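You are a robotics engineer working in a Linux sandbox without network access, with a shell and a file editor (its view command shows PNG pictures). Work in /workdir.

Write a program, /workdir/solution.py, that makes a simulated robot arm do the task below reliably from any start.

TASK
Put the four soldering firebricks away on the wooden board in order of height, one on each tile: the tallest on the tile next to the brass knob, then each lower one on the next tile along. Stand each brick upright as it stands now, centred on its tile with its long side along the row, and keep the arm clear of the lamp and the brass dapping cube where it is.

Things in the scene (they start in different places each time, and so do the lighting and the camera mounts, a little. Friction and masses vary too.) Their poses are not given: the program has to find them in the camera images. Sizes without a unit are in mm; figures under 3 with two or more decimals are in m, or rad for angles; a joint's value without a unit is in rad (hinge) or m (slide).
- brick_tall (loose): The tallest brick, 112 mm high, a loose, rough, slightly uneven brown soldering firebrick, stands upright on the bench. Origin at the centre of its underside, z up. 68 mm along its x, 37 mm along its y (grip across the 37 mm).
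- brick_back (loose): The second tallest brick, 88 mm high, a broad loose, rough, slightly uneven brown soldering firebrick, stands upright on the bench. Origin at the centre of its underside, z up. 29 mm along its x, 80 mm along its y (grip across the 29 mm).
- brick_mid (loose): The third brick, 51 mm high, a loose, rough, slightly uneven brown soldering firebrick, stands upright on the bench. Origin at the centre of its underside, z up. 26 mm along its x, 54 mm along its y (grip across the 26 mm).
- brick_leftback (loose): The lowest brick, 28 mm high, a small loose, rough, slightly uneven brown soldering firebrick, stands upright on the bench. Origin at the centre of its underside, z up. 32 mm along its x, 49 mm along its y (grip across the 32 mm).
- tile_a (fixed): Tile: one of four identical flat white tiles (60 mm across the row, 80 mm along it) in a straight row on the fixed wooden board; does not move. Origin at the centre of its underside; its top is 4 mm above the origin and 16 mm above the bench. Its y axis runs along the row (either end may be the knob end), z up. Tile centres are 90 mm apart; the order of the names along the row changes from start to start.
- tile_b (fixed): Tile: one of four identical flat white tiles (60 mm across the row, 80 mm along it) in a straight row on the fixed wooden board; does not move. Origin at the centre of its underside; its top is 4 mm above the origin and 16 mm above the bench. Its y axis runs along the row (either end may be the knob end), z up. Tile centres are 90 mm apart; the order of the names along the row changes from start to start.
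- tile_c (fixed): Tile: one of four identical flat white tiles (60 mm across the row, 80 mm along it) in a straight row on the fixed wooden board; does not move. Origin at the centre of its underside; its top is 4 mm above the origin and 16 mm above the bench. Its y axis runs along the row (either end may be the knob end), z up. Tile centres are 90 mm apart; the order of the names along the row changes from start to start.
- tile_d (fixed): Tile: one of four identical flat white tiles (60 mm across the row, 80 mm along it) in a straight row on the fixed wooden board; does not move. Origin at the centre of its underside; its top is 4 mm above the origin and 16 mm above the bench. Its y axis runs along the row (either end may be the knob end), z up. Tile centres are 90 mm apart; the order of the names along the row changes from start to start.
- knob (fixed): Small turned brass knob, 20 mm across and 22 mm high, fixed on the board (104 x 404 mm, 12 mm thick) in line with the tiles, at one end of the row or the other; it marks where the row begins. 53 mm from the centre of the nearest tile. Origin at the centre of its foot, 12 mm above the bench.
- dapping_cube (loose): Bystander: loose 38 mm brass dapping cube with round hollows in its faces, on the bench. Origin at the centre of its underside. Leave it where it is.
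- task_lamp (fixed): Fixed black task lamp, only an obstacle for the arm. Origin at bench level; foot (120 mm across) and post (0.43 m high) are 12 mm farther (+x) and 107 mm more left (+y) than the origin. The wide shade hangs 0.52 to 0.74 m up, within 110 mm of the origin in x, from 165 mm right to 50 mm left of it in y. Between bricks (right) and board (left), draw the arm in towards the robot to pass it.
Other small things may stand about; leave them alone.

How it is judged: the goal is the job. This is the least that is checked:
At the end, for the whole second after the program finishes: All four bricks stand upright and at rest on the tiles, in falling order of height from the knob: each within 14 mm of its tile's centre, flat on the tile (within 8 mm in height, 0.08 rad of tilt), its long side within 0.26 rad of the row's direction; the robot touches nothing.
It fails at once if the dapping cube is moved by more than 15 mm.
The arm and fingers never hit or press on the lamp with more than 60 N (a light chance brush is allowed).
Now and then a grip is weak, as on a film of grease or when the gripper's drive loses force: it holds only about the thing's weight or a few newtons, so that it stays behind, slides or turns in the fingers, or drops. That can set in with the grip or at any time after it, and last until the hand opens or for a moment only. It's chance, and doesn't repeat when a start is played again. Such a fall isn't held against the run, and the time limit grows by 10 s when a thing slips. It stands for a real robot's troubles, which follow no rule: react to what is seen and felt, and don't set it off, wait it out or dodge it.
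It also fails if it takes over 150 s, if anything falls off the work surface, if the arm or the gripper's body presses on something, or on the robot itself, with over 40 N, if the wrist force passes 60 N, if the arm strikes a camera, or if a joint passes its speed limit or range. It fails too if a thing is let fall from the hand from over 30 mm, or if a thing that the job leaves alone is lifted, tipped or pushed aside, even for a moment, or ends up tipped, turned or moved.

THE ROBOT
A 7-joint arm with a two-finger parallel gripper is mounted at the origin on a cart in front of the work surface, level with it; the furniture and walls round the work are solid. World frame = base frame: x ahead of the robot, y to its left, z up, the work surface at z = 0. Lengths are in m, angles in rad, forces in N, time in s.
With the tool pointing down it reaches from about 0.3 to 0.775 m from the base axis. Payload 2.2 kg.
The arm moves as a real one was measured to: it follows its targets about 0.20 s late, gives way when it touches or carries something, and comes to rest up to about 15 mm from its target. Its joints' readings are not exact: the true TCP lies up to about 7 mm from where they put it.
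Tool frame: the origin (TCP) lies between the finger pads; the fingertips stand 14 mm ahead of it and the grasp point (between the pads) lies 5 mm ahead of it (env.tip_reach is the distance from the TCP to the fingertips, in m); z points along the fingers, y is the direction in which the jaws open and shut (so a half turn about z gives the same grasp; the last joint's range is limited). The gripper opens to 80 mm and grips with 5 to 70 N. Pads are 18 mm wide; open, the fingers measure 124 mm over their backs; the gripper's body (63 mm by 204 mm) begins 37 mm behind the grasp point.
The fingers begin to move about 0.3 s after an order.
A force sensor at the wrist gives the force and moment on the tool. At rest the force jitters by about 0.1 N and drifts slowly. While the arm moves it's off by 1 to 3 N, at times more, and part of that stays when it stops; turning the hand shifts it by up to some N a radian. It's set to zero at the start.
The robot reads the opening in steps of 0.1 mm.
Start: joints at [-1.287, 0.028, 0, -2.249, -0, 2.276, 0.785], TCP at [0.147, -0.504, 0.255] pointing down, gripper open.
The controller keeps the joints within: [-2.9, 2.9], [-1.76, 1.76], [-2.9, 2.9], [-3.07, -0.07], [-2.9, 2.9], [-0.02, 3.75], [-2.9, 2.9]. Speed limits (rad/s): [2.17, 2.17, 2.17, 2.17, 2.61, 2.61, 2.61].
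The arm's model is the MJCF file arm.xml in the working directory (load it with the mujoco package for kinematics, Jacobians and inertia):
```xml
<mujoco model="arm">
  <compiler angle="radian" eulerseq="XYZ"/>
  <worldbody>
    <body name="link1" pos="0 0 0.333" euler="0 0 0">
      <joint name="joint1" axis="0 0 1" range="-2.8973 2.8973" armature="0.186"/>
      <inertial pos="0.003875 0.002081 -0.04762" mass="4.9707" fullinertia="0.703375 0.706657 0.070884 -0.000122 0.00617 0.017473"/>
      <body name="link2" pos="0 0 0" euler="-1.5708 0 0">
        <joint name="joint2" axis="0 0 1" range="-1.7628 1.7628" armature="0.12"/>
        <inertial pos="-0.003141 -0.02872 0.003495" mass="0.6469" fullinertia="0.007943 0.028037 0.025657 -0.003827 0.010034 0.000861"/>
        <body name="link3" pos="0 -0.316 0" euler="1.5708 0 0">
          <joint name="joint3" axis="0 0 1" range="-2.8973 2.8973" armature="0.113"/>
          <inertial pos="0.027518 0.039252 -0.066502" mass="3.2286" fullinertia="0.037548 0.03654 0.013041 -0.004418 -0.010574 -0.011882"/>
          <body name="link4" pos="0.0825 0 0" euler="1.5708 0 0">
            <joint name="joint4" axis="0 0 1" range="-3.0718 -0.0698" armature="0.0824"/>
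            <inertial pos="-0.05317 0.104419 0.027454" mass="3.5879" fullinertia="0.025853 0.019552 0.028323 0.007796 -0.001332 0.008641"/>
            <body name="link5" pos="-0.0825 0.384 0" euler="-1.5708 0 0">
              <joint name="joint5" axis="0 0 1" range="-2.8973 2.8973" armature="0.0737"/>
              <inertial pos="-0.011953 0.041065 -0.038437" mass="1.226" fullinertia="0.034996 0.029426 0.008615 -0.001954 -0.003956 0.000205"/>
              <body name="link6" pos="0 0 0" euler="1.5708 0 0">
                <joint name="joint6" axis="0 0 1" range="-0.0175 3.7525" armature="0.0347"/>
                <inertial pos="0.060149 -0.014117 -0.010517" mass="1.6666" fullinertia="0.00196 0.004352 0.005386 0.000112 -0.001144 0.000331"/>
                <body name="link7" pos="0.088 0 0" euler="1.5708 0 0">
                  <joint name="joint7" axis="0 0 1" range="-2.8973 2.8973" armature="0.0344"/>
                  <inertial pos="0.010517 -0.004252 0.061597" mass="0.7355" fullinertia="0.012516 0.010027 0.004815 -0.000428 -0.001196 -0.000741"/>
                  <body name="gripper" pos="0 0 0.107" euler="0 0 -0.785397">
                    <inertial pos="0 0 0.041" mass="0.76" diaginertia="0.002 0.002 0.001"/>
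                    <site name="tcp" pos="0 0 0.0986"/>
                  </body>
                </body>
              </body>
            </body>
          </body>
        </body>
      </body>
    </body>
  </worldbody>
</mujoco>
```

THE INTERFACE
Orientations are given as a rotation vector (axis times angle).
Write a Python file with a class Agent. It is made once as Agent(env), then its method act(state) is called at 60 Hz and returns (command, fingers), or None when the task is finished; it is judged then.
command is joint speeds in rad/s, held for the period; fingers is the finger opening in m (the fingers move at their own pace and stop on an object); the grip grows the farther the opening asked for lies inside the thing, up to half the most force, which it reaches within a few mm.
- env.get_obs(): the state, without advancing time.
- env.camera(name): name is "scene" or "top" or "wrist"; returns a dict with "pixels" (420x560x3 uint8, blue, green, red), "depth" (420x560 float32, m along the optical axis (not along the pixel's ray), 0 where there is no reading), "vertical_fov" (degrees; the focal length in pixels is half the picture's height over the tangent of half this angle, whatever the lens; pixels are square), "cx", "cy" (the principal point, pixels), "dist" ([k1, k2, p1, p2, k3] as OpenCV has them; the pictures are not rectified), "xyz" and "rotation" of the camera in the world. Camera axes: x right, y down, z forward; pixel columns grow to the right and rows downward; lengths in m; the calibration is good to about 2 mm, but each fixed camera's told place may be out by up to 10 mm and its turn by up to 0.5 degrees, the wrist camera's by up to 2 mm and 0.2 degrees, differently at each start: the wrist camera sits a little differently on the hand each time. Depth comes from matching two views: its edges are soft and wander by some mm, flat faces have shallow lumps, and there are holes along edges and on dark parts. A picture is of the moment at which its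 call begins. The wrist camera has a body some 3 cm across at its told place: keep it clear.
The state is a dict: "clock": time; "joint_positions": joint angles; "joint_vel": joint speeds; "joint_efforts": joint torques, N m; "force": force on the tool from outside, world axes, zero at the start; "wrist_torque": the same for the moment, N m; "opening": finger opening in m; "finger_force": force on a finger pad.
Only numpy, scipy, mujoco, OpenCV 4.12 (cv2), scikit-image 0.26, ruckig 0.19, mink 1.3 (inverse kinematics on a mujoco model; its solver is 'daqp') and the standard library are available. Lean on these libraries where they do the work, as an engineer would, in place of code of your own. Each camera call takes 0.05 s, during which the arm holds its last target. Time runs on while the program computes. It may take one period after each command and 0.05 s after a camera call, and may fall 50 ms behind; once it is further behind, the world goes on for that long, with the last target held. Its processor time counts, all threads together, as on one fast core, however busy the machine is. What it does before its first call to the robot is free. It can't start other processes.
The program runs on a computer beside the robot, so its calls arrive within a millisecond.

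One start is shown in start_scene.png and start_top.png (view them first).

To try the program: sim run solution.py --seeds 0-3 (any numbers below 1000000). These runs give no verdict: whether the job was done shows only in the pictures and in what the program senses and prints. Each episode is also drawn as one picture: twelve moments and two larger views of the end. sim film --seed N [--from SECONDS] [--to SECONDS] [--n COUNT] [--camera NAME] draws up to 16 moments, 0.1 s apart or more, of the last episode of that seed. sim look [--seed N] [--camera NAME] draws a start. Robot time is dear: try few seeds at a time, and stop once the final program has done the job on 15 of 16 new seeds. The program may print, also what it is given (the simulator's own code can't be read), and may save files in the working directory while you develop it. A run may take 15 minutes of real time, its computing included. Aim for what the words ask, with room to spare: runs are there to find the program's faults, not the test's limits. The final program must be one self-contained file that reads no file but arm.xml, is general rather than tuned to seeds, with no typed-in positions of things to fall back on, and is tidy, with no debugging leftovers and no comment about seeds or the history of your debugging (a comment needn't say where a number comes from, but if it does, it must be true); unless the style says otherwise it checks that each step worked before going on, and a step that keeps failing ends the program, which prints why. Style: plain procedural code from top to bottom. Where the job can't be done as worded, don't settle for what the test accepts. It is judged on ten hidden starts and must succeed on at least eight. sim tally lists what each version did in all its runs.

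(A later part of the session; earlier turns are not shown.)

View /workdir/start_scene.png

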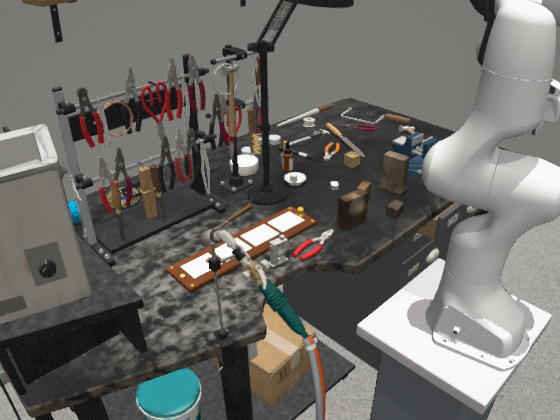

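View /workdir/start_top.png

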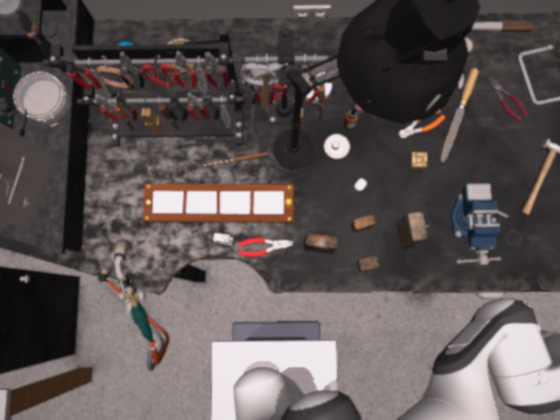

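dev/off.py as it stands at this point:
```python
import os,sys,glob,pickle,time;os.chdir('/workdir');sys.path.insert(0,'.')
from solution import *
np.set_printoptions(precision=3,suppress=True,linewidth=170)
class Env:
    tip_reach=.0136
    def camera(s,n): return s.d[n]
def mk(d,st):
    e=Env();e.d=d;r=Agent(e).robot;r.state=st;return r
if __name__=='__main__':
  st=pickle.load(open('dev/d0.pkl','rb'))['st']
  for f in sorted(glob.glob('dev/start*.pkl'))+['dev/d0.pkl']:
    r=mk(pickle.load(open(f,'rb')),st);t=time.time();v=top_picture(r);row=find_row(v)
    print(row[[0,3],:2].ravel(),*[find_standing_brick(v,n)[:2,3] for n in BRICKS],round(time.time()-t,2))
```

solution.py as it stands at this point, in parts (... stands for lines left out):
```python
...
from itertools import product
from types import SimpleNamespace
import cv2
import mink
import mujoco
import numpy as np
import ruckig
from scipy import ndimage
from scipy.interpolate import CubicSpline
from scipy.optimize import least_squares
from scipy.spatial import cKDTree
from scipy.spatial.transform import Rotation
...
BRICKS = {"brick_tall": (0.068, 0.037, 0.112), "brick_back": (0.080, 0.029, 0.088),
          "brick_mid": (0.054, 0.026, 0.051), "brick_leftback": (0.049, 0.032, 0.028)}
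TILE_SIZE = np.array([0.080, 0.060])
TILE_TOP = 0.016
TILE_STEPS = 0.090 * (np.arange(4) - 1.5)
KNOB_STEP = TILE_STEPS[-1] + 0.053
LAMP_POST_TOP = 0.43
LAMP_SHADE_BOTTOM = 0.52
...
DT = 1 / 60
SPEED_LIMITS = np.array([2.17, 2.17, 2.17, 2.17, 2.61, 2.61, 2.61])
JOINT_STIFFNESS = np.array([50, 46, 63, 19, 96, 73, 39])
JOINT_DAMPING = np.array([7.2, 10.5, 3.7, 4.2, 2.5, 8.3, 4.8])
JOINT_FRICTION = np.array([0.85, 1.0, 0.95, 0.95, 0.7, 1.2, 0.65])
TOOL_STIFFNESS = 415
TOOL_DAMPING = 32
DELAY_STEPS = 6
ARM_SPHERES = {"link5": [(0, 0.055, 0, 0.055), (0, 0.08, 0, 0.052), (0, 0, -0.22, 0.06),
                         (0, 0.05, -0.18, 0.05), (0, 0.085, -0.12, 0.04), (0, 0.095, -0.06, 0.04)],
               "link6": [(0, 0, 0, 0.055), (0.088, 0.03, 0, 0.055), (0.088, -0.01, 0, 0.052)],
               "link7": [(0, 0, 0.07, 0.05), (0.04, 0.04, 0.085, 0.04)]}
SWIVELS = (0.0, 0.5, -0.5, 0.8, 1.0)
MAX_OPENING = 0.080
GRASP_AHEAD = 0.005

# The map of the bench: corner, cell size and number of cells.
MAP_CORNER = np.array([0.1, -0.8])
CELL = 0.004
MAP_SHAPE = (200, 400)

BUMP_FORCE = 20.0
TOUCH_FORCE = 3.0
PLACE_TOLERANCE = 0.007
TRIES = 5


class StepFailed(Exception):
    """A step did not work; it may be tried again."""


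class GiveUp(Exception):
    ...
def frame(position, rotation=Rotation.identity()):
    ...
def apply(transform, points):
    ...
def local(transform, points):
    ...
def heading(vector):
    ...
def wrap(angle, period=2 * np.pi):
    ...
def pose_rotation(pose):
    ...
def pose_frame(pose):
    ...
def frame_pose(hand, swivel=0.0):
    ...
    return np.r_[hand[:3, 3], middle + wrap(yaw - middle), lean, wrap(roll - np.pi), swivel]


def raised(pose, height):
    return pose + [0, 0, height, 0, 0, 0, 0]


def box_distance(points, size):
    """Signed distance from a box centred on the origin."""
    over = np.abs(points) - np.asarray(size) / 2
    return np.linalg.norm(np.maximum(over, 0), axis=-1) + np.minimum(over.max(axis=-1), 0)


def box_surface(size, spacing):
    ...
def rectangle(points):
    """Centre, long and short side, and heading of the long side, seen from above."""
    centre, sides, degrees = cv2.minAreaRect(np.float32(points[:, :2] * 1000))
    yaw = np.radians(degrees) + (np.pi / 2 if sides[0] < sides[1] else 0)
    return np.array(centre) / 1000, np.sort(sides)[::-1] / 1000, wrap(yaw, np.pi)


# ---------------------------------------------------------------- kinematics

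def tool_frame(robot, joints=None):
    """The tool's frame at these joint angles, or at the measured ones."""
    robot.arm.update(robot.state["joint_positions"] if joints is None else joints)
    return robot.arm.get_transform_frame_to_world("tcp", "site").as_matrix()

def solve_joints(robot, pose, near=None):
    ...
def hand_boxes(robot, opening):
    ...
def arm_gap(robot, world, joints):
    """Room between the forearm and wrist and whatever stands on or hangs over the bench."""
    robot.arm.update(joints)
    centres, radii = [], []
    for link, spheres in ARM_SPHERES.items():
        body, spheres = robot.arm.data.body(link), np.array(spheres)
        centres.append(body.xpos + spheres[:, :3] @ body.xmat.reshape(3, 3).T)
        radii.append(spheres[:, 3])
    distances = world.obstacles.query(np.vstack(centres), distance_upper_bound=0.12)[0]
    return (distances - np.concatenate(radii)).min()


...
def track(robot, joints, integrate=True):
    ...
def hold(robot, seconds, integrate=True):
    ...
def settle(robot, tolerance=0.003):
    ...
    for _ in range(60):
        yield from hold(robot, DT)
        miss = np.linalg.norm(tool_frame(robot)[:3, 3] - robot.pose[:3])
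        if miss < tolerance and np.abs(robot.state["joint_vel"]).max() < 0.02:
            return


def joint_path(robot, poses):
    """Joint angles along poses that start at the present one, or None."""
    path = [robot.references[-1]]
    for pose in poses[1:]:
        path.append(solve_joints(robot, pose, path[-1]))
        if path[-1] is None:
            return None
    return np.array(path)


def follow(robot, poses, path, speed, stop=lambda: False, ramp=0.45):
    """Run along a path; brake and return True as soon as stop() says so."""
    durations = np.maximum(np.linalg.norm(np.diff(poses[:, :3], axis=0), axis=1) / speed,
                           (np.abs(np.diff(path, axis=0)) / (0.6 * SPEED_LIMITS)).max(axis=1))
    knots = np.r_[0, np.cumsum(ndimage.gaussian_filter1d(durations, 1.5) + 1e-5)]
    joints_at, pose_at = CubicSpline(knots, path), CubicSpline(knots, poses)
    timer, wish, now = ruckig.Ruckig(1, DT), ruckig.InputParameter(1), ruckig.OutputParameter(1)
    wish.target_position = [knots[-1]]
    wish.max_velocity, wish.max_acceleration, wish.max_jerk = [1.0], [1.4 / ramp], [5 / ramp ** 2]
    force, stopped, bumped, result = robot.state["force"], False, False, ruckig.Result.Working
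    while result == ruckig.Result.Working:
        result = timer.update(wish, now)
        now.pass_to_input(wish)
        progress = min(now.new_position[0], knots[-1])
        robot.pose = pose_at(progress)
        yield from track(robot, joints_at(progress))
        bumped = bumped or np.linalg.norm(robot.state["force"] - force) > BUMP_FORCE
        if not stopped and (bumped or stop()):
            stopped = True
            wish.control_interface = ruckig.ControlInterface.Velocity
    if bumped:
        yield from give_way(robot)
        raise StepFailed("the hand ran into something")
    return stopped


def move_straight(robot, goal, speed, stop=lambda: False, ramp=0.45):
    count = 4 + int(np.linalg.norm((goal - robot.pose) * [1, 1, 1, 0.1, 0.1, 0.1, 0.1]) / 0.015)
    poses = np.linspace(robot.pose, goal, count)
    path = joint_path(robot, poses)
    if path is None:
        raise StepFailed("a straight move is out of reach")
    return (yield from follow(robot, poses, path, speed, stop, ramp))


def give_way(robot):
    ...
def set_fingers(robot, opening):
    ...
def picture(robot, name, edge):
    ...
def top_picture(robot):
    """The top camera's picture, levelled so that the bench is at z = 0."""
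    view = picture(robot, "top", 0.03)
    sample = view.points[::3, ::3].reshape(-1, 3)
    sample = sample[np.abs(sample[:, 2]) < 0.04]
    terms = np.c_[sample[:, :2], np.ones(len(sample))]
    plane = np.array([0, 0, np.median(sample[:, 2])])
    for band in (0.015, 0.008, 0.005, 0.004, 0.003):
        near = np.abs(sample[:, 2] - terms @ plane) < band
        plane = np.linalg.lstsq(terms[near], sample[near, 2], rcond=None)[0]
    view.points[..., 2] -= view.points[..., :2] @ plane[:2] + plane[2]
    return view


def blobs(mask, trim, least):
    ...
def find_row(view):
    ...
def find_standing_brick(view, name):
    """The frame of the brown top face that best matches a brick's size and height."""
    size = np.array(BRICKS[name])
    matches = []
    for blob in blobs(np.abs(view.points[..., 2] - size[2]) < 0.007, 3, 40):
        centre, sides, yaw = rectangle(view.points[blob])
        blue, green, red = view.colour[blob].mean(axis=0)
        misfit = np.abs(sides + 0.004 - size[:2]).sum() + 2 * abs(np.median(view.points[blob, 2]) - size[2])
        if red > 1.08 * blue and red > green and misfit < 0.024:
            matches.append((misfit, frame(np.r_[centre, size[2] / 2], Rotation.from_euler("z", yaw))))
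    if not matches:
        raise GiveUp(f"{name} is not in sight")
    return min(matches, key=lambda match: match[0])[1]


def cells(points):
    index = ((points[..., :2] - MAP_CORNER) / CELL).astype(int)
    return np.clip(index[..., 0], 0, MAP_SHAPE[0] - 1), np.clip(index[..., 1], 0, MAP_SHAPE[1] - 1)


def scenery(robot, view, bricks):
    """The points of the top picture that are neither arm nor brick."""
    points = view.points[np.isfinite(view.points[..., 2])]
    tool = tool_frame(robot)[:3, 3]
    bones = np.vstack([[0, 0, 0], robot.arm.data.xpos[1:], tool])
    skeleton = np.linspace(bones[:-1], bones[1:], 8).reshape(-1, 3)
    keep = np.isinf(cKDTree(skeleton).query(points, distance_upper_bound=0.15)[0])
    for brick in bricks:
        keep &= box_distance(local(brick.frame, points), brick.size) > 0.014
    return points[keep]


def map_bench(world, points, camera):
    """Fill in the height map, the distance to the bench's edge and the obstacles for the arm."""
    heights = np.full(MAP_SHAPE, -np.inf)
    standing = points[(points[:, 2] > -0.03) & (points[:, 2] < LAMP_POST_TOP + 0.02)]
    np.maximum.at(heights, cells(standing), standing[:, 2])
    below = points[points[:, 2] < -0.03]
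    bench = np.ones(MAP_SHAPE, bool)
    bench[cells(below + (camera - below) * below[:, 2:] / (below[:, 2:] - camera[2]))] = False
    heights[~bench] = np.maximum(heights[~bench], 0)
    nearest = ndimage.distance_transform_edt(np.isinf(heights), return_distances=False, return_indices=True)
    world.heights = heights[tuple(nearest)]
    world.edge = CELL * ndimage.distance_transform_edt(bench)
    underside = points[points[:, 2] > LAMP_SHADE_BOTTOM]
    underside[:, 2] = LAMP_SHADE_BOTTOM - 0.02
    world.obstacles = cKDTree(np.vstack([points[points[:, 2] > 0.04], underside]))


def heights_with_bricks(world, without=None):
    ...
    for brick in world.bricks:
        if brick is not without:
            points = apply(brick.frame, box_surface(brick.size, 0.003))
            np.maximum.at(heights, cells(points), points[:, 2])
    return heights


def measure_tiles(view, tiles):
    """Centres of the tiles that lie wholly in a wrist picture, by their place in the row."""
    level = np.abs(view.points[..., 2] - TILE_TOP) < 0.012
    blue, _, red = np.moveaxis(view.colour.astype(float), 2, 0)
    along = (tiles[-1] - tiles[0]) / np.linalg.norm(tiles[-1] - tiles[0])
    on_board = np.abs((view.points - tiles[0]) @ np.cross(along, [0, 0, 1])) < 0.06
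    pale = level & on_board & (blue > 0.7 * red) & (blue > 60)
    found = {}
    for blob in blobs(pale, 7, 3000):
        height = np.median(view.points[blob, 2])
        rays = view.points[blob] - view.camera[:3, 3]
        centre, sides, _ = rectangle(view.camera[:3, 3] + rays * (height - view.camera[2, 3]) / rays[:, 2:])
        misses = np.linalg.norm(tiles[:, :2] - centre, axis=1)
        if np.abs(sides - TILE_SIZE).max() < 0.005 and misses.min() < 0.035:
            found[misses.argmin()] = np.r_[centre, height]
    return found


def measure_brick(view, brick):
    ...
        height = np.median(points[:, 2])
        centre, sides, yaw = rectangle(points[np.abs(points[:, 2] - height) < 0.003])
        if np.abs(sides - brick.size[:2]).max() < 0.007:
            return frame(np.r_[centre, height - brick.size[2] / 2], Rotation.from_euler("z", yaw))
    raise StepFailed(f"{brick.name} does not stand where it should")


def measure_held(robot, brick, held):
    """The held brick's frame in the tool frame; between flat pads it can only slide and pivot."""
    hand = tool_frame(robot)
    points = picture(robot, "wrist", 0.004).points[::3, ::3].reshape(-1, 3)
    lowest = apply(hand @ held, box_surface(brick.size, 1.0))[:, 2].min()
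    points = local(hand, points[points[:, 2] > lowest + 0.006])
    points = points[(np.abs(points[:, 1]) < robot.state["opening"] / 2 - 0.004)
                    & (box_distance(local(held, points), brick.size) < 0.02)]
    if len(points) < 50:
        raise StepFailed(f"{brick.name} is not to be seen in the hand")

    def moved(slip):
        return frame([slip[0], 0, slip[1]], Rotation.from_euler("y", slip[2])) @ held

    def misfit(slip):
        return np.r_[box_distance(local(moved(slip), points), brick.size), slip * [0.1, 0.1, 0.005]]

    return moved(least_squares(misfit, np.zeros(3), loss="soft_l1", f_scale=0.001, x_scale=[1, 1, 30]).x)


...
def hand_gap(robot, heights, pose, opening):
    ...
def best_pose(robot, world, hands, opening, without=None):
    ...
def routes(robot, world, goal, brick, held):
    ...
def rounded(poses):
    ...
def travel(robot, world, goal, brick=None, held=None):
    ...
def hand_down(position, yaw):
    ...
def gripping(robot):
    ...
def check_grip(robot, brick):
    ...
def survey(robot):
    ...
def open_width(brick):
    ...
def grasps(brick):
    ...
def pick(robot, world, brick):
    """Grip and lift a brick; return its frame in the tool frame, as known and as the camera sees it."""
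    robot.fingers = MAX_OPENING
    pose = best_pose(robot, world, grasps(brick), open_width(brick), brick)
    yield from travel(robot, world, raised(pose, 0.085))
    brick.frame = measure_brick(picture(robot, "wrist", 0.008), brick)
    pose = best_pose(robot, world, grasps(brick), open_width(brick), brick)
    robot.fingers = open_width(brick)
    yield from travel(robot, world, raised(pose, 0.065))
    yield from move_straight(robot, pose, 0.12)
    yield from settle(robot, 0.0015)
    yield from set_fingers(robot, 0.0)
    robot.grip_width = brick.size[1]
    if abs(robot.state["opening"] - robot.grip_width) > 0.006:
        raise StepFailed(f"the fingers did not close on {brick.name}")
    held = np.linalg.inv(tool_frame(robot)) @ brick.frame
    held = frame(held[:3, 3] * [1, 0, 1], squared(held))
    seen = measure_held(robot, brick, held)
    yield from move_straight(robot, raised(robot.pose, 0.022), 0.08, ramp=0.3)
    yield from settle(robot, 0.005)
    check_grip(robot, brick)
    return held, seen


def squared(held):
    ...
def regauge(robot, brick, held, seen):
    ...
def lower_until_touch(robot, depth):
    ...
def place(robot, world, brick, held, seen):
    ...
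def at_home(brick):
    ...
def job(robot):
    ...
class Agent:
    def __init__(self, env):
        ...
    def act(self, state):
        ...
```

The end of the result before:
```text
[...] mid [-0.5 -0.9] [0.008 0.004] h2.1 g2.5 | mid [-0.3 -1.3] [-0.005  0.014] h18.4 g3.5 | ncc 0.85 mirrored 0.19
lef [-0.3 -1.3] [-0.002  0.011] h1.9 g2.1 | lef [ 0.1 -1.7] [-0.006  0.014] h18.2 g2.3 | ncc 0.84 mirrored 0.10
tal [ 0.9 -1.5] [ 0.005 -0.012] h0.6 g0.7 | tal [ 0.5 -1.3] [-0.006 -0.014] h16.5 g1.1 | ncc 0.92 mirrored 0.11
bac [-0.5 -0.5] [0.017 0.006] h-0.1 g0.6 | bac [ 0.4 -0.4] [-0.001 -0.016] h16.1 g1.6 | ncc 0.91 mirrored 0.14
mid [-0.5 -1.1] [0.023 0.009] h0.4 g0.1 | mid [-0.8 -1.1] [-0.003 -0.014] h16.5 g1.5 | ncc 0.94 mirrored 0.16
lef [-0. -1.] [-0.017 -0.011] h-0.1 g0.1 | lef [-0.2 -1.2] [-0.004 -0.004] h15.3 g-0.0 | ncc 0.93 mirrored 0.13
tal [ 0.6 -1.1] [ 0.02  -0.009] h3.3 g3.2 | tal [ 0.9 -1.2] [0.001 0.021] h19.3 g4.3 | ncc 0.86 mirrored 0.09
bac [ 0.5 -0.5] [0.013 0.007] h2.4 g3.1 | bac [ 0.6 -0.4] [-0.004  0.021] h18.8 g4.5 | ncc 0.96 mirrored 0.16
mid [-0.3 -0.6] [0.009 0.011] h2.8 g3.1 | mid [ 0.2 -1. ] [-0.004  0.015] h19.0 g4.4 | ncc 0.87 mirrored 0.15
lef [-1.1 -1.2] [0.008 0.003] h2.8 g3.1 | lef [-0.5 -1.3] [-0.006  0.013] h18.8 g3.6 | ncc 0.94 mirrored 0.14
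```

```bash
cd /workdir; cp solution.py dev/v1.py; python - <<'E'
s=open('solution.py').read()
def between(a,b,new):
    global s
    i=s.index(a);j=s.index(b,i) if b else len(s);s=s[:i]+new+s[j:]
def rep(a,b):
    global s
    assert s.count(a)==1,a;s=s.replace(a,b)

rep('''TOUCH_FORCE = 3.0
PLACE_TOLERANCE = 0.007
TRIES = 5
''','''TOUCH_FORCE = 3.5
FIRM_GRIP = 25.0
LIFT = 0.022
PLACE_TOLERANCE = 0.006
MAX_FAILURES = 5
MAX_MOVES = 14

X, Y, Z = np.eye(3)
POSE_WEIGHTS = np.array([1, 1, 1, 0.1, 0.1, 0.1, 0.1])
''')
rep('''def box_distance(''','''def turned(position, yaw):
    return frame(position, Rotation.from_euler("z", yaw))


def hand_down(position, yaw):
    return pose_frame(np.r_[position, yaw, 0, 0])


def upper_axis(box):
    """The signed axis of a frame that points most nearly up, in that frame."""
    index = np.abs(box[2, :3]).argmax()
    return np.eye(3)[index] * np.sign(box[2, index])


def extent(size, axis):
    return np.abs(axis) @ size


def box_distance(''')
rep('''# ---------------------------------------------------------------- kinematics''','''def fit_plane(points, bands):
    """Slopes and offset of the plane that most points lie in, closing in on it band by band."""
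    terms = np.c_[points[:, :2], np.ones(len(points))]
    plane = np.array([0, 0, np.median(points[:, 2])])
    for band in bands:
        near = np.abs(above(plane, points)) < band
        plane = np.linalg.lstsq(terms[near], points[near, 2], rcond=None)[0]
    return plane


def above(plane, points):
    return points[..., 2] - points[..., :2] @ plane[:2] - plane[2]


# ---------------------------------------------------------------- kinematics''')
rep('''    centres, radii = [], []
    for link, spheres in ARM_SPHERES.items():
        body, spheres = robot.arm.data.body(link), np.array(spheres)
        centres.append(body.xpos + spheres[:, :3] @ body.xmat.reshape(3, 3).T)
        radii.append(spheres[:, 3])
    distances = world.obstacles.query(np.vstack(centres), distance_upper_bound=0.12)[0]
    return (distances - np.concatenate(radii)).min()''','''    centres, radii = [], []
    for link, spheres in ARM_SPHERES.items():
        body, spheres = robot.arm.data.body(link), np.array(spheres)
        centres.extend(body.xpos + spheres[:, :3] @ body.xmat.reshape(3, 3).T)
        radii.extend(spheres[:, 3])
    distances = world.obstacles.query(centres, distance_upper_bound=0.12)[0]
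    return (np.minimum(distances, np.array(centres)[:, 2] - TILE_TOP) - radii).min()''')
rep('''    durations = np.maximum(np.linalg.norm(np.diff(poses[:, :3], axis=0), axis=1) / speed,
                           (np.abs(np.diff(path, axis=0)) / (0.6 * SPEED_LIMITS)).max(axis=1))
''','''    strides = np.diff(poses[:, :3], axis=0)
    durations = np.max([np.linalg.norm(strides, axis=1) / speed,
                        np.sqrt(np.linalg.norm(np.gradient(strides, axis=0), axis=1) / 1.0),
                        (np.abs(np.diff(path, axis=0)) / (0.55 * SPEED_LIMITS)).max(axis=1)], axis=0)
'''.replace('/ 1.0','/ CORNER_ACCELERATION'))
rep('DELAY_STEPS = 6\n','DELAY_STEPS = 6\nCORNER_ACCELERATION = 1.0\n')
rep('''def joint_path(robot, poses):
    """Joint angles along poses that start at the present one, or None."""
    path = [robot.references[-1]]
''','''def joint_path(robot, poses, first):
    """Joint angles along the poses, going on from those of the first, or None."""
    path = [first]
''')
rep('''    count = 4 + int(np.linalg.norm((goal - robot.pose) * [1, 1, 1, 0.1, 0.1, 0.1, 0.1]) / 0.015)
    poses = np.linspace(robot.pose, goal, count)
    path = joint_path(robot, poses)''','''    poses = np.linspace(robot.pose, goal, 4 + int(np.linalg.norm((goal - robot.pose) * POSE_WEIGHTS) / 0.015))
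    path = joint_path(robot, poses, robot.references[-1])''')
between('''    sample = sample[np.abs(sample[:, 2]) < 0.04]''','''    return view
''','''    bench = fit_plane(sample[np.abs(sample[:, 2]) < 0.04], (0.015, 0.008, 0.005, 0.004, 0.003))
    view.points[..., 2] = above(bench, view.points)
''')
rep("frame(np.r_[centre, size[2] / 2], Rotation.from_euler(\"z\", yaw))","turned(np.r_[centre, size[2] / 2], yaw)")
between('def scenery(','def map_bench(','''def scenery(robot, view, bricks):
    """The pixels of the top picture that show neither the arm nor one of these bricks."""
    mask = np.isfinite(view.points[..., 2])
    points = view.points[mask]
    tool = tool_frame(robot)[:3, 3]
    bones = np.vstack([[0, 0, 0], robot.arm.data.xpos[1:], tool])
    skeleton = np.linspace(bones[:-1], bones[1:], 8).reshape(-1, 3)
    keep = np.isinf(cKDTree(skeleton).query(points, distance_upper_bound=0.15)[0])
    for brick in bricks:
        keep &= box_distance(local(brick.frame, points), brick.size) > 0.014
    mask[mask] = keep
    return mask


''')
rep('''def scenery(''','''def cell_centres(mask):
    return MAP_CORNER + CELL * (np.argwhere(mask) + 0.5)


def scenery(''')
between('def measure_tiles(',None,'''def tile_patches(view, tile):
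    """The pale patches on the board in a wrist picture, as points in the frame of a tile."""
    points = local(tile, view.points)
    blue, _, red = np.moveaxis(view.colour.astype(float), 2, 0)
    pale = (np.abs(points[..., 2]) < 0.011) & (np.abs(points[..., 1]) < 0.055) & (blue > 0.7 * red) & (blue > 45)
    patches = []
    for blob in blobs(pale, 7, 1000):
        rays = points[blob] - local(tile, view.camera[:3, 3])
        patches.append(points[blob] + rays * (np.median(points[blob, 2]) - points[blob, 2:]) / rays[:, 2:])
    return patches


def measure_row(view, tiles):
    """Centres of the tiles that lie wholly in a wrist picture, by their place in the row."""
    row = turned(tiles.mean(axis=0), heading(tiles[-1] - tiles[0]))
    found = {}
    for patch in tile_patches(view, row):
        centre, sides, _ = rectangle(patch)
        misses = np.abs(TILE_STEPS - centre[0])
        if np.abs(sides - TILE_SIZE).max() < 0.005 and misses.min() < 0.035:
            found[misses.argmin()] = apply(row, np.r_[centre, patch[0, 2]])
    return found


def measure_home(view, brick):
    """Re-centre a brick's home on the end of its tile that shows beside the brick, if it does.

    The joints' readings err differently in each posture, so this is done from the one that places it.
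    """
    tile = brick.home @ frame(-Z * brick.size[2] / 2)
    side = np.sign(local(tile, view.camera[:3, 3])[0])
    for patch in tile_patches(view, tile):
        along = np.percentile(side * patch[:, 0], 99.5) - TILE_SIZE[0] / 2
        edges = np.percentile(patch[:, 1], [0.3, 99.7])
        if abs(along) < 0.015 and abs(np.ptp(edges) - TILE_SIZE[1]) < 0.005:
            return brick.home @ frame([side * along, edges.mean(), patch[0, 2]])
    return brick.home


def upper_face(view, spot):
    """Frame and sides of the flat face that a wrist picture shows over a spot."""
    distance = np.linalg.norm(view.points[..., :2] - spot[:2], axis=2)
    core = (distance < 0.010) & (view.points[..., 2] < view.camera[2, 3] - 0.1)
    if core.sum() < 50:
        raise StepFailed("the wrist camera sees nothing where a brick should be")
    core &= view.points[..., 2] > np.percentile(view.points[core, 2], 90) - 0.010
    face = core
    for band in (0.004, 0.0025):
        plane = fit_plane(view.points[face], (0.02, 0.005, 0.003, 0.002))
        flat = np.uint8((np.abs(above(plane, view.points)) < band) & (distance < 0.09))
        joined = cv2.morphologyEx(flat, cv2.MORPH_CLOSE, np.ones((5, 5), np.uint8))
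        face = max(blobs(joined, 7, 100), key=lambda blob: (blob & core).sum(), default=core) & (flat > 0)
        if face.sum() < 100:
            raise StepFailed("the wrist camera sees no flat face where a brick should be")
    normal = np.r_[-plane[:2], 1] if np.linalg.norm(plane[:2]) > 0.06 else Z
    origin = frame(view.points[face].mean(axis=0), Rotation.align_vectors(normal, Z)[0])
    centre, sides, yaw = rectangle(local(origin, view.points[face]))
    return origin @ turned(np.r_[centre, 0], yaw), sides


def boxes_under(face, sides, size):
    """Each way a brick can lie under a face: how ill the face's sides suit it, and its frame."""
    ways = []
    for rotation in Rotation.create_group("O"):
        spans = np.abs(rotation.as_matrix()) @ size
        ways.append((np.abs(spans[:2] - sides).sum(), face @ frame(-Z * spans[2] / 2, rotation)))
    return ways


def measure_brick(view, brick):
    """The frame of a brick that lies much as it is believed to."""
    up = upper_axis(brick.frame)
    ways = boxes_under(*upper_face(view, apply(brick.frame, up * brick.size / 2)), brick.size)
    misfit, found = max(ways, key=lambda way: np.trace(way[1][:3, :3].T @ brick.frame[:3, :3]))
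    if misfit > 0.010 or abs(found[2, 3] - brick.frame[2, 3]) > 0.012:
        raise StepFailed(f"{brick.name} is not where it should be")
    return found


def speckles(view, box, size):
    """The fine pattern on a brick's top face, a pixel to the millimetre, without light and shade."""
    points = local(box, view.points)
    top = np.abs(points[..., 2] - size[2] / 2) < 0.005
    bins = [np.arange(0.002 - side / 2, side / 2 - 0.0015, 0.001) for side in size[:2]]
    total = np.histogram2d(*points[top, :2].T, bins, weights=np.log(view.colour[top].mean(axis=1) + 4))[0]
    count = np.histogram2d(*points[top, :2].T, bins)[0]
    fine, coarse = (ndimage.gaussian_filter(total, blur) / (ndimage.gaussian_filter(count, blur) + 1e-6)
                    for blur in (0.6, 2.0))
    return np.float32((fine - coarse) / np.sqrt(ndimage.gaussian_filter((fine - coarse) ** 2, 3) + 1e-5))


def shows_its_top(view, box, brick):
    middle = speckles(view, box, brick.size)[3:-3, 3:-3]
    return max(cv2.matchTemplate(brick.speckles, np.rot90(middle, quarters).copy(), cv2.TM_CCOEFF_NORMED).max()
               for quarters in (0, 2)) > 0.4


def measure_fallen(view, world, brick, spot):
    """The frame of a brick that may lie any way up; brick.frame is where it was last known."""
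    ground = ndimage.median_filter(heights_with_bricks(world, brick), 3)
    around = view.points[np.linalg.norm(view.points[..., :2] - spot[:2], axis=2) < 0.12]
    ground += np.median(around[:, 2] - ground[cells(around)])
    surface = box_surface(brick.size, 0.006)

    def misfit(way):
        points = apply(way[1], surface)
        return way[0] + min(abs(np.percentile(points[:, 2] - ground[cells(points)], 2)), 0.008)

    best = min(boxes_under(*upper_face(view, spot), brick.size), key=misfit)
    if best[0] > 0.012:
        raise StepFailed(f"how {brick.name} lies cannot be made out")
    box, flipped = sorted([best[1], best[1] @ np.diag([1, -1, -1, 1])], key=lambda way: -way[2, 2])
    fall = box[:3, 3] - brick.frame[:3, 3]
    if upper_axis(box)[2] == 0:
        # A brick topples top first; the pattern on its top tells later whether this one did.
        brick.unsure = True
        return box if box[:2, 2] @ fall[:2] > 0 else flipped
    brick.unsure = brick.unsure or np.linalg.norm(fall) > 0.035 or upper_axis(brick.frame)[2] < 1
    return box


def check_top(view, brick):
    """Learn a standing brick's top at first sight, and after a tumble see whether that is what shows."""
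    if upper_axis(brick.frame)[2] == 1:
        if brick.speckles is None:
            brick.speckles = speckles(view, brick.frame, brick.size)
        elif brick.unsure and not shows_its_top(view, brick.frame, brick):
            brick.frame = brick.frame @ np.diag([1, -1, -1, 1])
        brick.unsure = False


def measure_held(robot, view, brick, held):
    """The held brick's frame in the tool frame; between flat pads it can only slide and pivot."""
    hand = tool_frame(robot)
    points = view.points[::4, ::4].reshape(-1, 3)
    lowest = apply(hand @ held, box_surface(brick.size, 1.0))[:, 2].min()
    points = local(hand, points[points[:, 2] > lowest + 0.006])
    points = points[(np.abs(points[:, 1]) < robot.state["opening"] / 2 - 0.004)
                    & (box_distance(local(held, points), brick.size) < 0.015)]
    if len(points) < 30:
        raise StepFailed(f"{brick.name} is not to be seen in the hand")
    prism = brick.size + np.round(np.abs(held[1, :3]))

    def moved(slip):
        return frame([slip[0], 0, slip[1]], Rotation.from_rotvec(Y * slip[2])) @ held

    def misfit(slip):
        return np.r_[box_distance(local(moved(slip), points), prism), slip * [0.05, 0.05, 0.003]]

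    fits = [least_squares(misfit, [0, slide, 0], loss="soft_l1", f_scale=0.001, x_scale=[1, 1, 30], max_nfev=15)
            for slide in (0, 0.018)]
    return moved(min(fits, key=lambda fit: fit.cost).x)


# ---------------------------------------------------------------- planning

def hand_gap(robot, heights, pose, opening):
    """Room between the hand and whatever stands up from the ground around it."""
    hand, boxes = pose_frame(pose), hand_boxes(robot, opening)
    row, column = cells(pose)
    ground = np.median(heights[max(row - 6, 0):row + 7, max(column - 6, 0):column + 7])
    if min(apply(hand, box_surface(size, 1.0) + centre)[:, 2].min() for centre, size in boxes[2:]) < ground + 0.006:
        return -1.0
    standing = heights > ground + 0.008
    points = np.c_[cell_centres(standing), heights[standing]]
    points = points[np.linalg.norm(points[:, :2] - pose[:2], axis=1) < 0.16]
    points = np.vstack([np.minimum(points, [np.inf, np.inf, pose[2] + up]) for up in (0.0, 0.04, 0.08)])
    return min(box_distance(local(hand, points) - centre, size).min(initial=1.0) for centre, size in boxes)


def ranked_poses(robot, world, hands, opening, without, yaw):
    """The hand frames that can be reached, as (index, pose): most room first, then least turning from yaw."""
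    heights = heights_with_bricks(world, without)
    options = []
    for index, hand in enumerate(hands):
        room = hand_gap(robot, heights, frame_pose(hand), opening)
        for swivel in SWIVELS if room > 0.001 else ():
            pose = frame_pose(hand, swivel)
            joints = solve_joints(robot, pose)
            gap = -1 if joints is None else arm_gap(robot, world, joints)
            if gap > 0.012:
                turning = abs(pose[3] - yaw) + abs(swivel)
                options.append((min(room, 0.025) + min(gap, 0.04) - 0.001 * turning, index, pose))
            if gap > 0.04:
                break
    return [option[1:] for option in sorted(options, key=lambda option: -option[0])]


def grasps(robot, size, up, ahead, leans, at_corner=False):
    """Hand frames in a brick's frame that come from its up side, leaning towards its ahead side."""
    height, length = extent(size, up), extent(size, ahead)
    if at_corner:
        inset = min(0.016, height - 0.019, length - 0.019)
        point = up * (height / 2 - inset) + ahead * (length / 2 - inset)
    else:
        point = up * (height / 2 - min(0.024, height - 0.015))
    surface = box_surface(size, 0.004)
    found = []
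    for lean, side in product(leans, (1, -1)):
        approach, jaws = -up * np.cos(lean) - ahead * np.sin(lean), side * np.cross(up, ahead)
        axes = np.column_stack([np.cross(jaws, approach), jaws, approach])
        grasp = frame(point - GRASP_AHEAD * approach, Rotation.from_matrix(axes))
        if all(box_distance(local(grasp, surface) - centre, box).min() > 0.005
               for centre, box in hand_boxes(robot, 0)[2:]):
            found.append(grasp)
    return found


def free_spots(world, brick):
    """Up to five roomy places on the bare bench, well within reach."""
    heights = ndimage.median_filter(heights_with_bricks(world, brick), 3)
    room = np.minimum(CELL * ndimage.distance_transform_edt(heights < 0.007), world.edge - 0.03).ravel()
    places = cell_centres(np.ones(MAP_SHAPE))
    room[(np.abs(np.linalg.norm(places, axis=1) - 0.5) > 0.12) | (places[:, 0] < 0.33)] = 0
    spots = []
    while len(spots) < 5 and room.max() > np.sort(brick.size)[1] / 2 + 0.015:
        spots.append(places[room.argmax()])
        room[np.linalg.norm(places - spots[-1], axis=1) < 0.06] = 0
    return spots


def possible_moves(robot, world, brick):
    """Yield (width, grasps, goal frames), the most useful first: home, a quarter turn, a shift to open ground."""
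    size, up = brick.size, upper_axis(brick.frame)
    homes = [brick.home, brick.home @ turned(np.zeros(3), np.pi)]
    if up[2] == 1:
        yield size[1], grasps(robot, size, Z, X, [0]), homes
    sides = [(axis, extent(size, np.cross(up, axis))) for axis in (X, -X, Y, -Y, Z, -Z) if axis @ up == 0]
    sides = [(axis, width) for axis, width in sides if width < MAX_OPENING - 0.008]
    if not sides:
        raise GiveUp(f"{brick.name} lies flat, and is then too wide for the fingers")
    spots = free_spots(world, brick)

    def resting(spot, axis, yaws):
        stand = frame(Z * extent(size, axis) / 2, Rotation.align_vectors(Z, axis)[0])
        return [turned(np.r_[spot, world.shift[2]], yaw) @ stand for yaw in yaws]

    for ahead, width in sides:
        if up[2] == -1 or ahead[2] == 1:
            corner = grasps(robot, size, up, ahead, np.radians([35, 45, 55]), at_corner=True)
            for spot in spots:
                yield width, corner, resting(spot, ahead, np.arange(8) * np.pi / 4)
    for (ahead, width), spot in product(sides, spots):
        # Laid across the arm's reach, a brick is easiest to stand up.
        top = Rotation.align_vectors(Z, up)[0].apply(Z if up[2] == 0 else X)
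        yaws = heading(spot) - heading(top) + np.array([1, -1]) * np.pi / 2
        yield width, grasps(robot, size, up, ahead, [0, 0.5]), resting(spot, up, yaws)


def plan_move(robot, world, brick):
    """The first move that has room at both ends and can be made in one sweep of the joints."""
    for width, options, goals in possible_moves(robot, world, brick):
        opening = min(width + 0.026, MAX_OPENING)
        starts = ranked_poses(robot, world, [brick.frame @ grasp for grasp in options], opening, brick, robot.pose[3])
        for index, start in starts[:3]:
            hands = [goal @ options[index] for goal in goals]
            for choice, end in ranked_poses(robot, world, hands, opening, brick, start[3])[:3]:
                sweep = np.linspace(raised(start, 0.06), raised(end, 0.06), 15)
                if joint_path(robot, sweep, solve_joints(robot, start)) is not None:
                    return SimpleNamespace(width=width, opening=opening, grasp=options[index], start=start, end=end,
                                           goal=goals[choice], homeward=np.allclose(goals[0], brick.home))
    raise StepFailed(f"there is no room to take hold of {brick.name}")


def routes(robot, world, goal, brick, held):
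    """Ways to the goal, or to just above it, that skim over everything; the best first.

    A carried brick is best kept low over flat ground and away from the bench's edge.
    """
    weights = POSE_WEIGHTS * [1, 1, 0, 1, 1, 1, 1]
    span = np.linalg.norm((goal - robot.pose) * weights)
    share = np.linspace(0, 1, 6 + int(span / 0.009))
    line = robot.pose + share[:, None] * (goal - robot.pose)
    opening = max(robot.fingers, robot.state["opening"])
    shape = np.vstack([box_surface(size, 0.014) + centre for centre, size in hand_boxes(robot, opening)])
    if brick:
        load = apply(held, box_surface(brick.size, 0.014))
        shape = np.vstack([shape, load])
    shape = np.einsum("nij,kj->nki", pose_rotation(line).as_matrix(), shape)
    heights = heights_with_bricks(world, brick)
    padded = ndimage.maximum_filter(heights, 5)
    highest, lowest = ndimage.maximum_filter(heights, 17), ndimage.minimum_filter(heights, 17)
    across = np.cross(Z, (goal - robot.pose)[:3])[:2] / max(span, 0.2)
    bows = np.linspace(-0.09, 0.09, 7 if brick else 3)
    options = []
    for first, second in product(bows, bows):
        poses = line.copy()
        poses[:, :2] += np.interp(share, [0, 0.35, 0.8, 1], [0, first, second, 0])[:, None] * across
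        needed = (padded[cells(poses[:, None, :2] + shape[..., :2])] - shape[..., 2]).max(axis=1)
        needed = np.maximum(needed + (0.018 if brick else 0.03), line[:, 2])
        run = np.r_[0, np.cumsum(np.linalg.norm(np.diff(poses, axis=0) * weights, axis=1))]
        poses[:, 2] = (needed - np.maximum(np.abs(run - run[:, None]) - 0.012, 0)).max(axis=1)
        poses = np.vstack([robot.pose, poses])
        lengths = np.linalg.norm(np.diff(poses[:, :3], axis=0), axis=1)
        risk = 0
        if brick:
            under = cells(poses[1:])
            fall = poses[1:, 2] + shape[:, -len(load):, 2].min(axis=1) - lowest[under]
            risk = fall + highest[under] - lowest[under] + 4 * np.maximum(0.07 + fall / 2 - world.edge[under], 0)
        options.append((np.sum(lengths * (0.05 + risk)), poses))
    return [poses for _, poses in sorted(options, key=lambda option: option[0])]


def rounded(poses):
    """The same way in even steps, with its corners rounded."""
    run = np.r_[0, np.cumsum(np.linalg.norm(np.diff(poses, axis=0) * POSE_WEIGHTS, axis=1) + 1e-7)]
    even = np.linspace(0, run[-1], 6 + int(run[-1] / 0.008))
    poses = np.column_stack([np.interp(even, run, column) for column in poses.T])
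    mirrored = np.pad(poses, ((8, 8), (0, 0)), "reflect", reflect_type="odd")
    return ndimage.gaussian_filter1d(mirrored, 1.7, axis=0)[8:-8]


# ---------------------------------------------------------------- steps of the job

def lost_grip(robot, brick, held):
    """Whether the fingers have shut on nothing; until they do, the brick goes with the hand."""
    if robot.state["opening"] < extent(brick.size, held[1, :3]) - 0.008:
        return True
    brick.frame = tool_frame(robot) @ held
    return False


def check_grip(robot, brick, held):
    if lost_grip(robot, brick, held):
        raise StepFailed(f"{brick.name} slipped out of the fingers")


def travel(robot, world, goal, brick=None, held=None):
    """Go to the goal, or as near above it as is clear, by a way that keeps the arm off the lamp."""
    for poses in routes(robot, world, goal, brick, held)[:20]:
        poses = rounded(poses)
        path = joint_path(robot, poses, robot.references[-1])
        if path is not None and min(arm_gap(robot, world, joints) for joints in path[3::2]) > 0.01:
            break
    else:
        raise StepFailed("there is no clear way for the arm")
    if brick:
        yield from follow(robot, poses, path, 0.2, lambda: lost_grip(robot, brick, held), ramp=0.5)
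        check_grip(robot, brick, held)
    else:
        yield from follow(robot, poses, path, 0.4, ramp=0.55)
    yield from settle(robot)


def look_down(robot, world, position, yaws):
    """Take a wrist picture with the hand pointing down at a position, turned to one of the yaws."""
    hands = [hand_down(position, yaw) for yaw in yaws]
    poses = ranked_poses(robot, world, hands, MAX_OPENING, None, robot.pose[3])
    if not poses:
        raise StepFailed("there is no room to take a close look")
    robot.fingers = MAX_OPENING
    yield from travel(robot, world, poses[0][1])
    return picture(robot, "wrist", 0.008)


def look_at(robot, world, brick, yaw):
    """Measure a brick from just above it."""
    top = apply(brick.frame, upper_axis(brick.frame) * brick.size / 2)
    view = yield from look_down(robot, world, top + Z * 0.07, [yaw, yaw + np.pi])
    brick.frame = measure_brick(view, brick)
    check_top(view, brick)
    return view


def survey(robot):
    """Find everything from above, then measure the row and find the knob with the wrist camera."""
    view = top_picture(robot)
    rough = find_row(view)
    world = SimpleNamespace(park=robot.pose, bricks=[
        SimpleNamespace(name=name, size=np.array(size), frame=find_standing_brick(view, name),
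                        speckles=None, unsure=False) for name, size in BRICKS.items()])
    points = view.points[scenery(robot, view, world.bricks)]
    map_bench(world, points, view.camera[:3, 3])

    along = (rough[-1] - rough[0]) / np.ptp(TILE_STEPS)
    found, knob_heights = {}, []
    for end, step in ((-1, -0.10), (1, 0.115)):
        close = yield from look_down(robot, world, rough.mean(axis=0) + step * along + Z * 0.21, [heading(along)])
        found.update(measure_row(close, rough))
        if not found:
            raise GiveUp("the wrist camera sees no tile")
        world.shift = np.mean([centre - rough[k] for k, centre in found.items()], axis=0)
        spot = rough.mean(axis=0) + world.shift + end * KNOB_STEP * along
        there = close.points[np.linalg.norm(close.points[..., :2] - spot[:2], axis=2) < 0.012]
        knob_heights.append(np.percentile(there[:, 2], 90) - spot[2] if len(there) else 0.0)
    if len(found) < 2 or np.ptp(knob_heights) < 0.008:
        raise GiveUp("the tiles and the knob cannot be made out")

    slope, middle = np.polyfit(TILE_STEPS[list(found)], list(found.values()), 1)
    tiles = middle + TILE_STEPS[:, None] * slope / np.linalg.norm(slope)
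    map_bench(world, points + world.shift, view.camera[:3, 3] + world.shift)
    for brick, tile in zip(world.bricks, tiles if knob_heights[0] > knob_heights[1] else tiles[::-1]):
        brick.frame[:3, 3] += world.shift
        brick.home = turned(tile + Z * brick.size[2] / 2, heading(slope))
    return world


def take_stock(robot, world):
    """Draw the arm back, check every brick from above, and go and look at those that have moved."""
    yield from travel(robot, world, world.park)
    view = top_picture(robot)
    view.points += world.shift
    moved = [brick for brick in world.bricks if not still_there(view, brick)]
    loose = scenery(robot, view, [brick for brick in world.bricks if not any(brick is other for other in moved)])
    rise = np.zeros(loose.shape)
    rise[loose] = view.points[loose, 2] - ndimage.maximum_filter(world.heights, 3)[cells(view.points[loose])]
    reachable = np.abs(np.linalg.norm(view.points[..., :2], axis=2) - 0.52) < 0.25
    heaps = blobs((rise > 0.012) & (view.points[..., 2] < 0.16) & reachable, 3, 40)
    for brick in moved:
        if not heaps:
            raise GiveUp(f"{brick.name} is nowhere to be seen")
        volumes = np.array([rise[heap].mean() * rectangle(view.points[heap])[1].prod() for heap in heaps])
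        points = view.points[heaps.pop(np.abs(np.log(volumes / brick.size.prod())).argmin())]
        spot, _, yaw = rectangle(points[points[:, 2] > np.median(points[:, 2]) - 0.012])
        close = yield from look_down(robot, world, np.r_[spot, max(points[:, 2].max() + 0.09, 0.16)],
                                     yaw + np.arange(4) * np.pi / 2)
        brick.frame = measure_fallen(close, world, brick, spot)
        check_top(close, brick)


def still_there(view, brick):
    """Whether the top picture shows a brick's upper face where it is believed to be."""
    up = upper_axis(brick.frame)
    points = local(brick.frame, view.points)
    level = np.abs(points @ up - extent(brick.size, up) / 2) < 0.007
    for blob in blobs(level & (box_distance(points, brick.size) < 0.025), 3, 30):
        centre, sides, _ = rectangle(view.points[blob])
        if (np.linalg.norm(centre - apply(brick.frame, up * brick.size / 2)[:2]) < 0.012
                and np.abs(sides + 0.003 - np.sort(brick.size[up == 0])[::-1]).max() < 0.010):
            return True
    return False


def pick(robot, world, brick, move):
    """Grip a brick and lift it a little."""
    start = frame_pose(brick.frame @ move.grasp, move.start[6])
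    robot.fingers = move.opening
    yield from travel(robot, world, raised(start, 0.065))
    yield from move_straight(robot, start, 0.12)
    yield from settle(robot, 0.0015)
    yield from set_fingers(robot, 0.0)
    if abs(robot.state["opening"] - move.width) > 0.006:
        raise StepFailed(f"the fingers did not close on {brick.name}")
    # Closing pads centre the brick between them and turn it square to them.
    held = np.linalg.inv(tool_frame(robot)) @ brick.frame
    square = Rotation.align_vectors(Y, held[:3, :3] @ move.grasp[:3, 1])[0]
    move.held = frame(held[:3, 3] * [1, 0, 1], square * Rotation.from_matrix(held[:3, :3]))
    move.seen = measure_held(robot, picture(robot, "wrist", 0.004), brick, move.held)
    yield from move_straight(robot, raised(robot.pose, LIFT), 0.08, ramp=0.3)
    yield from settle(robot, 0.005)


def watch_grip(robot, brick, move):
    """See how the brick lies in the fingers now; return the picture and how far it has slid."""
    check_grip(robot, brick, move.held)
    view = picture(robot, "wrist", 0.004)
    seen = measure_held(robot, view, brick, move.seen)
    slip = seen @ np.linalg.inv(move.seen)
    move.held, move.seen = slip @ move.held, seen
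    return view, np.linalg.norm(slip[:3, 3])


def set_down(robot, brick, move, goal):
    """Lower the held brick until it rests at the goal, let go and lift the hand clear."""
    pose = frame_pose(goal @ np.linalg.inv(move.held), robot.pose[6])
    pose[3] = robot.pose[3] + wrap(pose[3] - robot.pose[3])
    yield from move_straight(robot, raised(pose, np.clip(robot.pose[2] - pose[2], 0.002, 0.006)), 0.1)
    yield from settle(robot, 0.0015)
    check_grip(robot, brick, move.held)
    force = robot.state["force"][2]
    touched = yield from move_straight(robot, raised(pose, -0.014), 0.015,
                                       lambda: robot.state["force"][2] - force > TOUCH_FORCE, ramp=0.15)
    yield from give_way(robot)
    # A weak grip lets the brick slide back up the fingers without the touch being felt.
    if not touched and watch_grip(robot, brick, move)[1] < 0.004:
        raise StepFailed(f"{brick.name} did not touch down")
    brick.frame = goal
    yield from let_go(robot, move.opening)


def let_go(robot, opening):
    yield from set_fingers(robot, opening)
    yield from move_straight(robot, raised(robot.pose, 0.085), 0.2)


def move_brick(robot, world, brick):
    """Make one move with a brick, and measure where it has come to stand."""
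    yield from look_at(robot, world, brick, plan_move(robot, world, brick).start[3])
    move = plan_move(robot, world, brick)
    origin = brick.frame
    try:
        yield from pick(robot, world, brick, move)
        _, slid = watch_grip(robot, brick, move)
        if slid > 0.004 or robot.state["finger_force"] < FIRM_GRIP:
            print(f"The grip on {brick.name} is weak: setting it down to grip afresh.")
            yield from set_down(robot, brick, move, origin)
            return
        yield from travel(robot, world, raised(move.end, LIFT), brick, move.held)
        view, _ = watch_grip(robot, brick, move)
        if move.homeward:
            brick.home = measure_home(view, brick)
            move.goal[:3, 3] = brick.home[:3, 3]
        yield from set_down(robot, brick, move, move.goal)
    except StepFailed:
        if hasattr(move, "seen") and robot.fingers == 0 and not lost_grip(robot, brick, move.held):
            yield from put_back(robot, world, brick, move, origin)
        else:
            yield from let_go(robot, move.opening)
        raise
    view = yield from look_at(robot, world, brick, robot.pose[3])
    if move.homeward:
        brick.home = measure_home(view, brick)


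def put_back(robot, world, brick, move, origin):
    try:
        yield from travel(robot, world, raised(move.start, LIFT), brick, move.held)
        yield from set_down(robot, brick, move, origin)
    except StepFailed as reason:
        raise GiveUp(f"{brick.name} could not be put back: {reason}") from None


# ---------------------------------------------------------------- the job

def at_home(brick):
    offset = local(brick.home, brick.frame[:3, 3])
    return (np.linalg.norm(offset) < PLACE_TOLERANCE and brick.frame[2, 2] > np.cos(0.05)
            and abs(wrap(heading(brick.frame[:2, 0]) - heading(brick.home[:2, 0]), np.pi)) < 0.1)


def next_brick(world):
    """The tallest brick still to be put away whose tile no other brick is in the way of."""
    waiting = [brick for brick in world.bricks if not at_home(brick)]
    for brick in waiting:
        room = apply(brick.home, box_surface(brick.size, 0.005))
        if all(box_distance(local(other.frame, room), other.size).min() > 0.005
               for other in waiting if other is not brick):
            return brick
    raise GiveUp("the bricks lie on each other's tiles")


def put_away(robot, world):
    """Move bricks until a look from above confirms that all stand on their tiles."""
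    failures, in_doubt = 0, False
    for _ in range(MAX_MOVES):
        try:
            if in_doubt or all(map(at_home, world.bricks)):
                yield from take_stock(robot, world)
                in_doubt = False
                if all(map(at_home, world.bricks)):
                    return
            yield from move_brick(robot, world, next_brick(world))
        except StepFailed as reason:
            failures, in_doubt = failures + 1, True
            if failures == MAX_FAILURES:
                raise GiveUp(f"steps keep failing; this time {reason}") from None
            print(f"Trying again: {reason}.")
    raise GiveUp(f"{MAX_MOVES} moves were not enough")


def job(robot):
    robot.target = robot.state["joint_positions"].copy()
    robot.references = [robot.target] * (DELAY_STEPS + 1)
    hand = tool_frame(robot)
    robot.pose = frame_pose(hand, robot.target[2])
    robot.camera_offset = local(hand, picture(robot, "wrist", 0.008).camera[:3, 3])
    try:
        world = yield from survey(robot)
        yield from put_away(robot, world)
        print("All four bricks stand on their tiles.")
    except (GiveUp, StepFailed) as reason:
        print(f"Stopped: {reason}.")


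'''+s[s.index('class Agent'):])
open('solution.py','w').write(s)

w=open('dev/wrap.py').read()
i=w.index("for _n in");j=w.index('class Agent')
w=w[:i]+'''for _n in ('pick','set_down','travel','set_fingers','move_straight','settle'): _wrapgen(_n)
_sv=survey
def survey(robot):
    robot.world=yield from _sv(robot); return robot.world
_wg=watch_grip
def watch_grip(robot,brick,move):
    h=move.held; o=_wg(robot,brick,move); d=move.held@np.linalg.inv(h); a=Rotation.from_matrix(d[:3,:3]).as_rotvec()[1]
    if o[1]>.001 or abs(a)>.03 or robot.state['finger_force']<33: _say('GRIP',brick.name,d[:3,3]*1000,'%.3f ff %.0f'%(a,robot.state['finger_force']))
    return o
_mh=measure_home; _hs=[]
def measure_home(view,brick):
    h=_mh(view,brick); _hs.append('MISS' if h is brick.home else str((local(brick.home,h[:3,3])*1000).round(1))); return h
_mf=measure_fallen
def measure_fallen(view,world,brick,spot):
    f=_mf(view,world,brick,spot); _say('fallen',brick.name,brick.frame[:3,3],'->',f[:3,3],'up',f[2,:3],'unsure',brick.unsure); return f
_st=shows_its_top
def shows_its_top(*a):
    o=_st(*a); _say('top?',o); return o
_mb=move_brick
def move_brick(robot,world,brick):
    _hs.clear()
    yield from _mb(robot,world,brick)
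    o=np.linalg.inv(brick.home)@brick.frame
    _say('moved',brick.name,(o[:3,3]*1000).round(1),'yaw %.3f'%wrap(heading(o[:2,0]),np.pi),'up',upper_axis(brick.frame),'hand',robot.pose[[3,6]].round(1),*_hs)
'''+w[j:]
open('dev/wrap.py','w').write(w)
E
sed -i 's/^from solution/from solution/' dev/off.py
cat > dev/t2.py <<'E'
from off import *
for f in sorted(glob.glob('dev/run_*')):
    d=pickle.load(open(f,'rb'));W=d['world'];ps=[p for p in d['pics'] if p[3] in('pick','place')];hs=[p for p in d['pics'] if p[3]=='measure_held']
    for i,b in enumerate(W.bricks):
        o=[]
        for n,st,c,_ in (hs[3*i+2],ps[2*i+1]):
            r=mk({'wrist':c},st);v=picture(r,'wrist',.004 if not o else .008);h=measure_home(v,b);o.append('MISS' if h is b.home else local(b.home,h[:3,3])*1000)
        t=time.time();T=measure_brick(v,b);t=time.time()-t
        b.unsure=False;F=measure_fallen(v,W,b,b.frame[:2,3])
        print(b.name[6:9],*o,local(h,T[:3,3])*1000,round(t,2),F[2,:3])
E
cd dev; python t2.py
```

```text
tal [-2.666  2.189 -0.186] [-3.201  1.1   -0.14 ] [ 1.803 -0.724 -0.005] 0.03 [0. 0. 1.]
bac [-1.886  0.599  0.1  ] MISS [ 0.104 -1.052 -0.627] 0.03 [0. 0. 1.]
mid [-0.926  1.541 -0.219] [-0.772  1.791 -0.487] [ 1.35  -4.235  0.088] 0.03 [0. 0. 1.]
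lef [ 1.733  5.492 -1.977] [ 2.09   4.629 -1.936] [ 0.363 -7.049 -0.172] 0.03 [0. 0. 1.]
tal [ 0.193  1.693 -0.079] [ 0.18   0.627 -0.124] [ 0.297 -1.004 -0.097] 0.03 [0. 0. 1.]
bac [-0.596  3.43  -0.747] MISS [ 0.378  0.347 -0.644] 0.03 [0. 0. 1.]
mid [-1.598  4.42  -0.655] [-1.391  3.449 -0.517] [ 2.077 -3.248  0.144] 0.03 [0. 0. 1.]
lef [-2.558  4.964 -0.52 ] [-2.46   3.923 -0.451] [ 3.707 -4.972  0.041] 0.03 [0. 0. 1.]
tal [-2.709  2.514  0.429] [-3.025  1.688  0.078] [ 2.555 -2.105  0.793] 0.03 [0. 0. 1.]
bac [-1.777  0.709  0.382] MISS [ 0.426 -0.977  0.363] 0.03 [0. 0. 1.]
mid [-0.675  1.882  0.416] [-0.7    2.106  0.148] [ 1.455 -4.396  0.446] 0.03 [0. 0. 1.]
lef [ 1.682  5.265 -0.602] [ 1.784  4.418 -0.879] [ 2.69  -7.33   0.147] 0.03 [0. 0. 1.]
tal [-0.04   1.895  0.021] [ 0.165  0.801 -0.01 ] [-0.48   1.116 -0.024] 0.03 [0. 0. 1.]
bac [ 0.655 -0.184 -0.546] MISS [ 0.225  0.326 -0.542] 0.03 [0. 0. 1.]
mid [-0.396  0.827 -0.486] [ 0.027 -0.152 -0.448] [ 0.491 -2.509  0.249] 0.03 [0. 0. 1.]
lef [-1.157  1.371 -0.366] [-0.992  0.447 -0.39 ] [ 1.135 -3.647  0.028] 0.03 [0. 0. 1.]
tal [-2.775  2.461 -0.107] MISS [-0.107 -1.01   0.185] 0.03 [0. 0. 1.]
bac [-1.962  0.881  0.013] MISS [-0.033 -0.914 -0.314] 0.04 [0. 0. 1.]
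mid [-0.786  1.619 -0.077] [-0.971  1.884 -0.26 ] [ 2.35  -3.339  0.193] 0.03 [0. 0. 1.]
lef [ 1.196  4.895 -1.316] [ 1.331  3.899 -1.363] [ 1.969 -5.434 -0.088] 0.03 [0. 0. 1.]
tal [ 0.311  1.684 -0.07 ] [ 0.448  0.508 -0.078] [-1.087 -0.607 -0.069] 0.03 [0. 0. 1.]
bac [-0.947  2.224 -0.741] MISS [ 0.531 -0.833 -0.582] 0.03 [0. 0. 1.]
mid [-2.02   3.207 -0.615] [-1.572  2.138 -0.523] [ 1.268 -3.644  0.26 ] 0.03 [0. 0. 1.]
lef [-3.11   3.705 -0.474] [-2.88   2.703 -0.422] [ 3.475 -4.38   0.02 ] 0.03 [0. 0. 1.]
```

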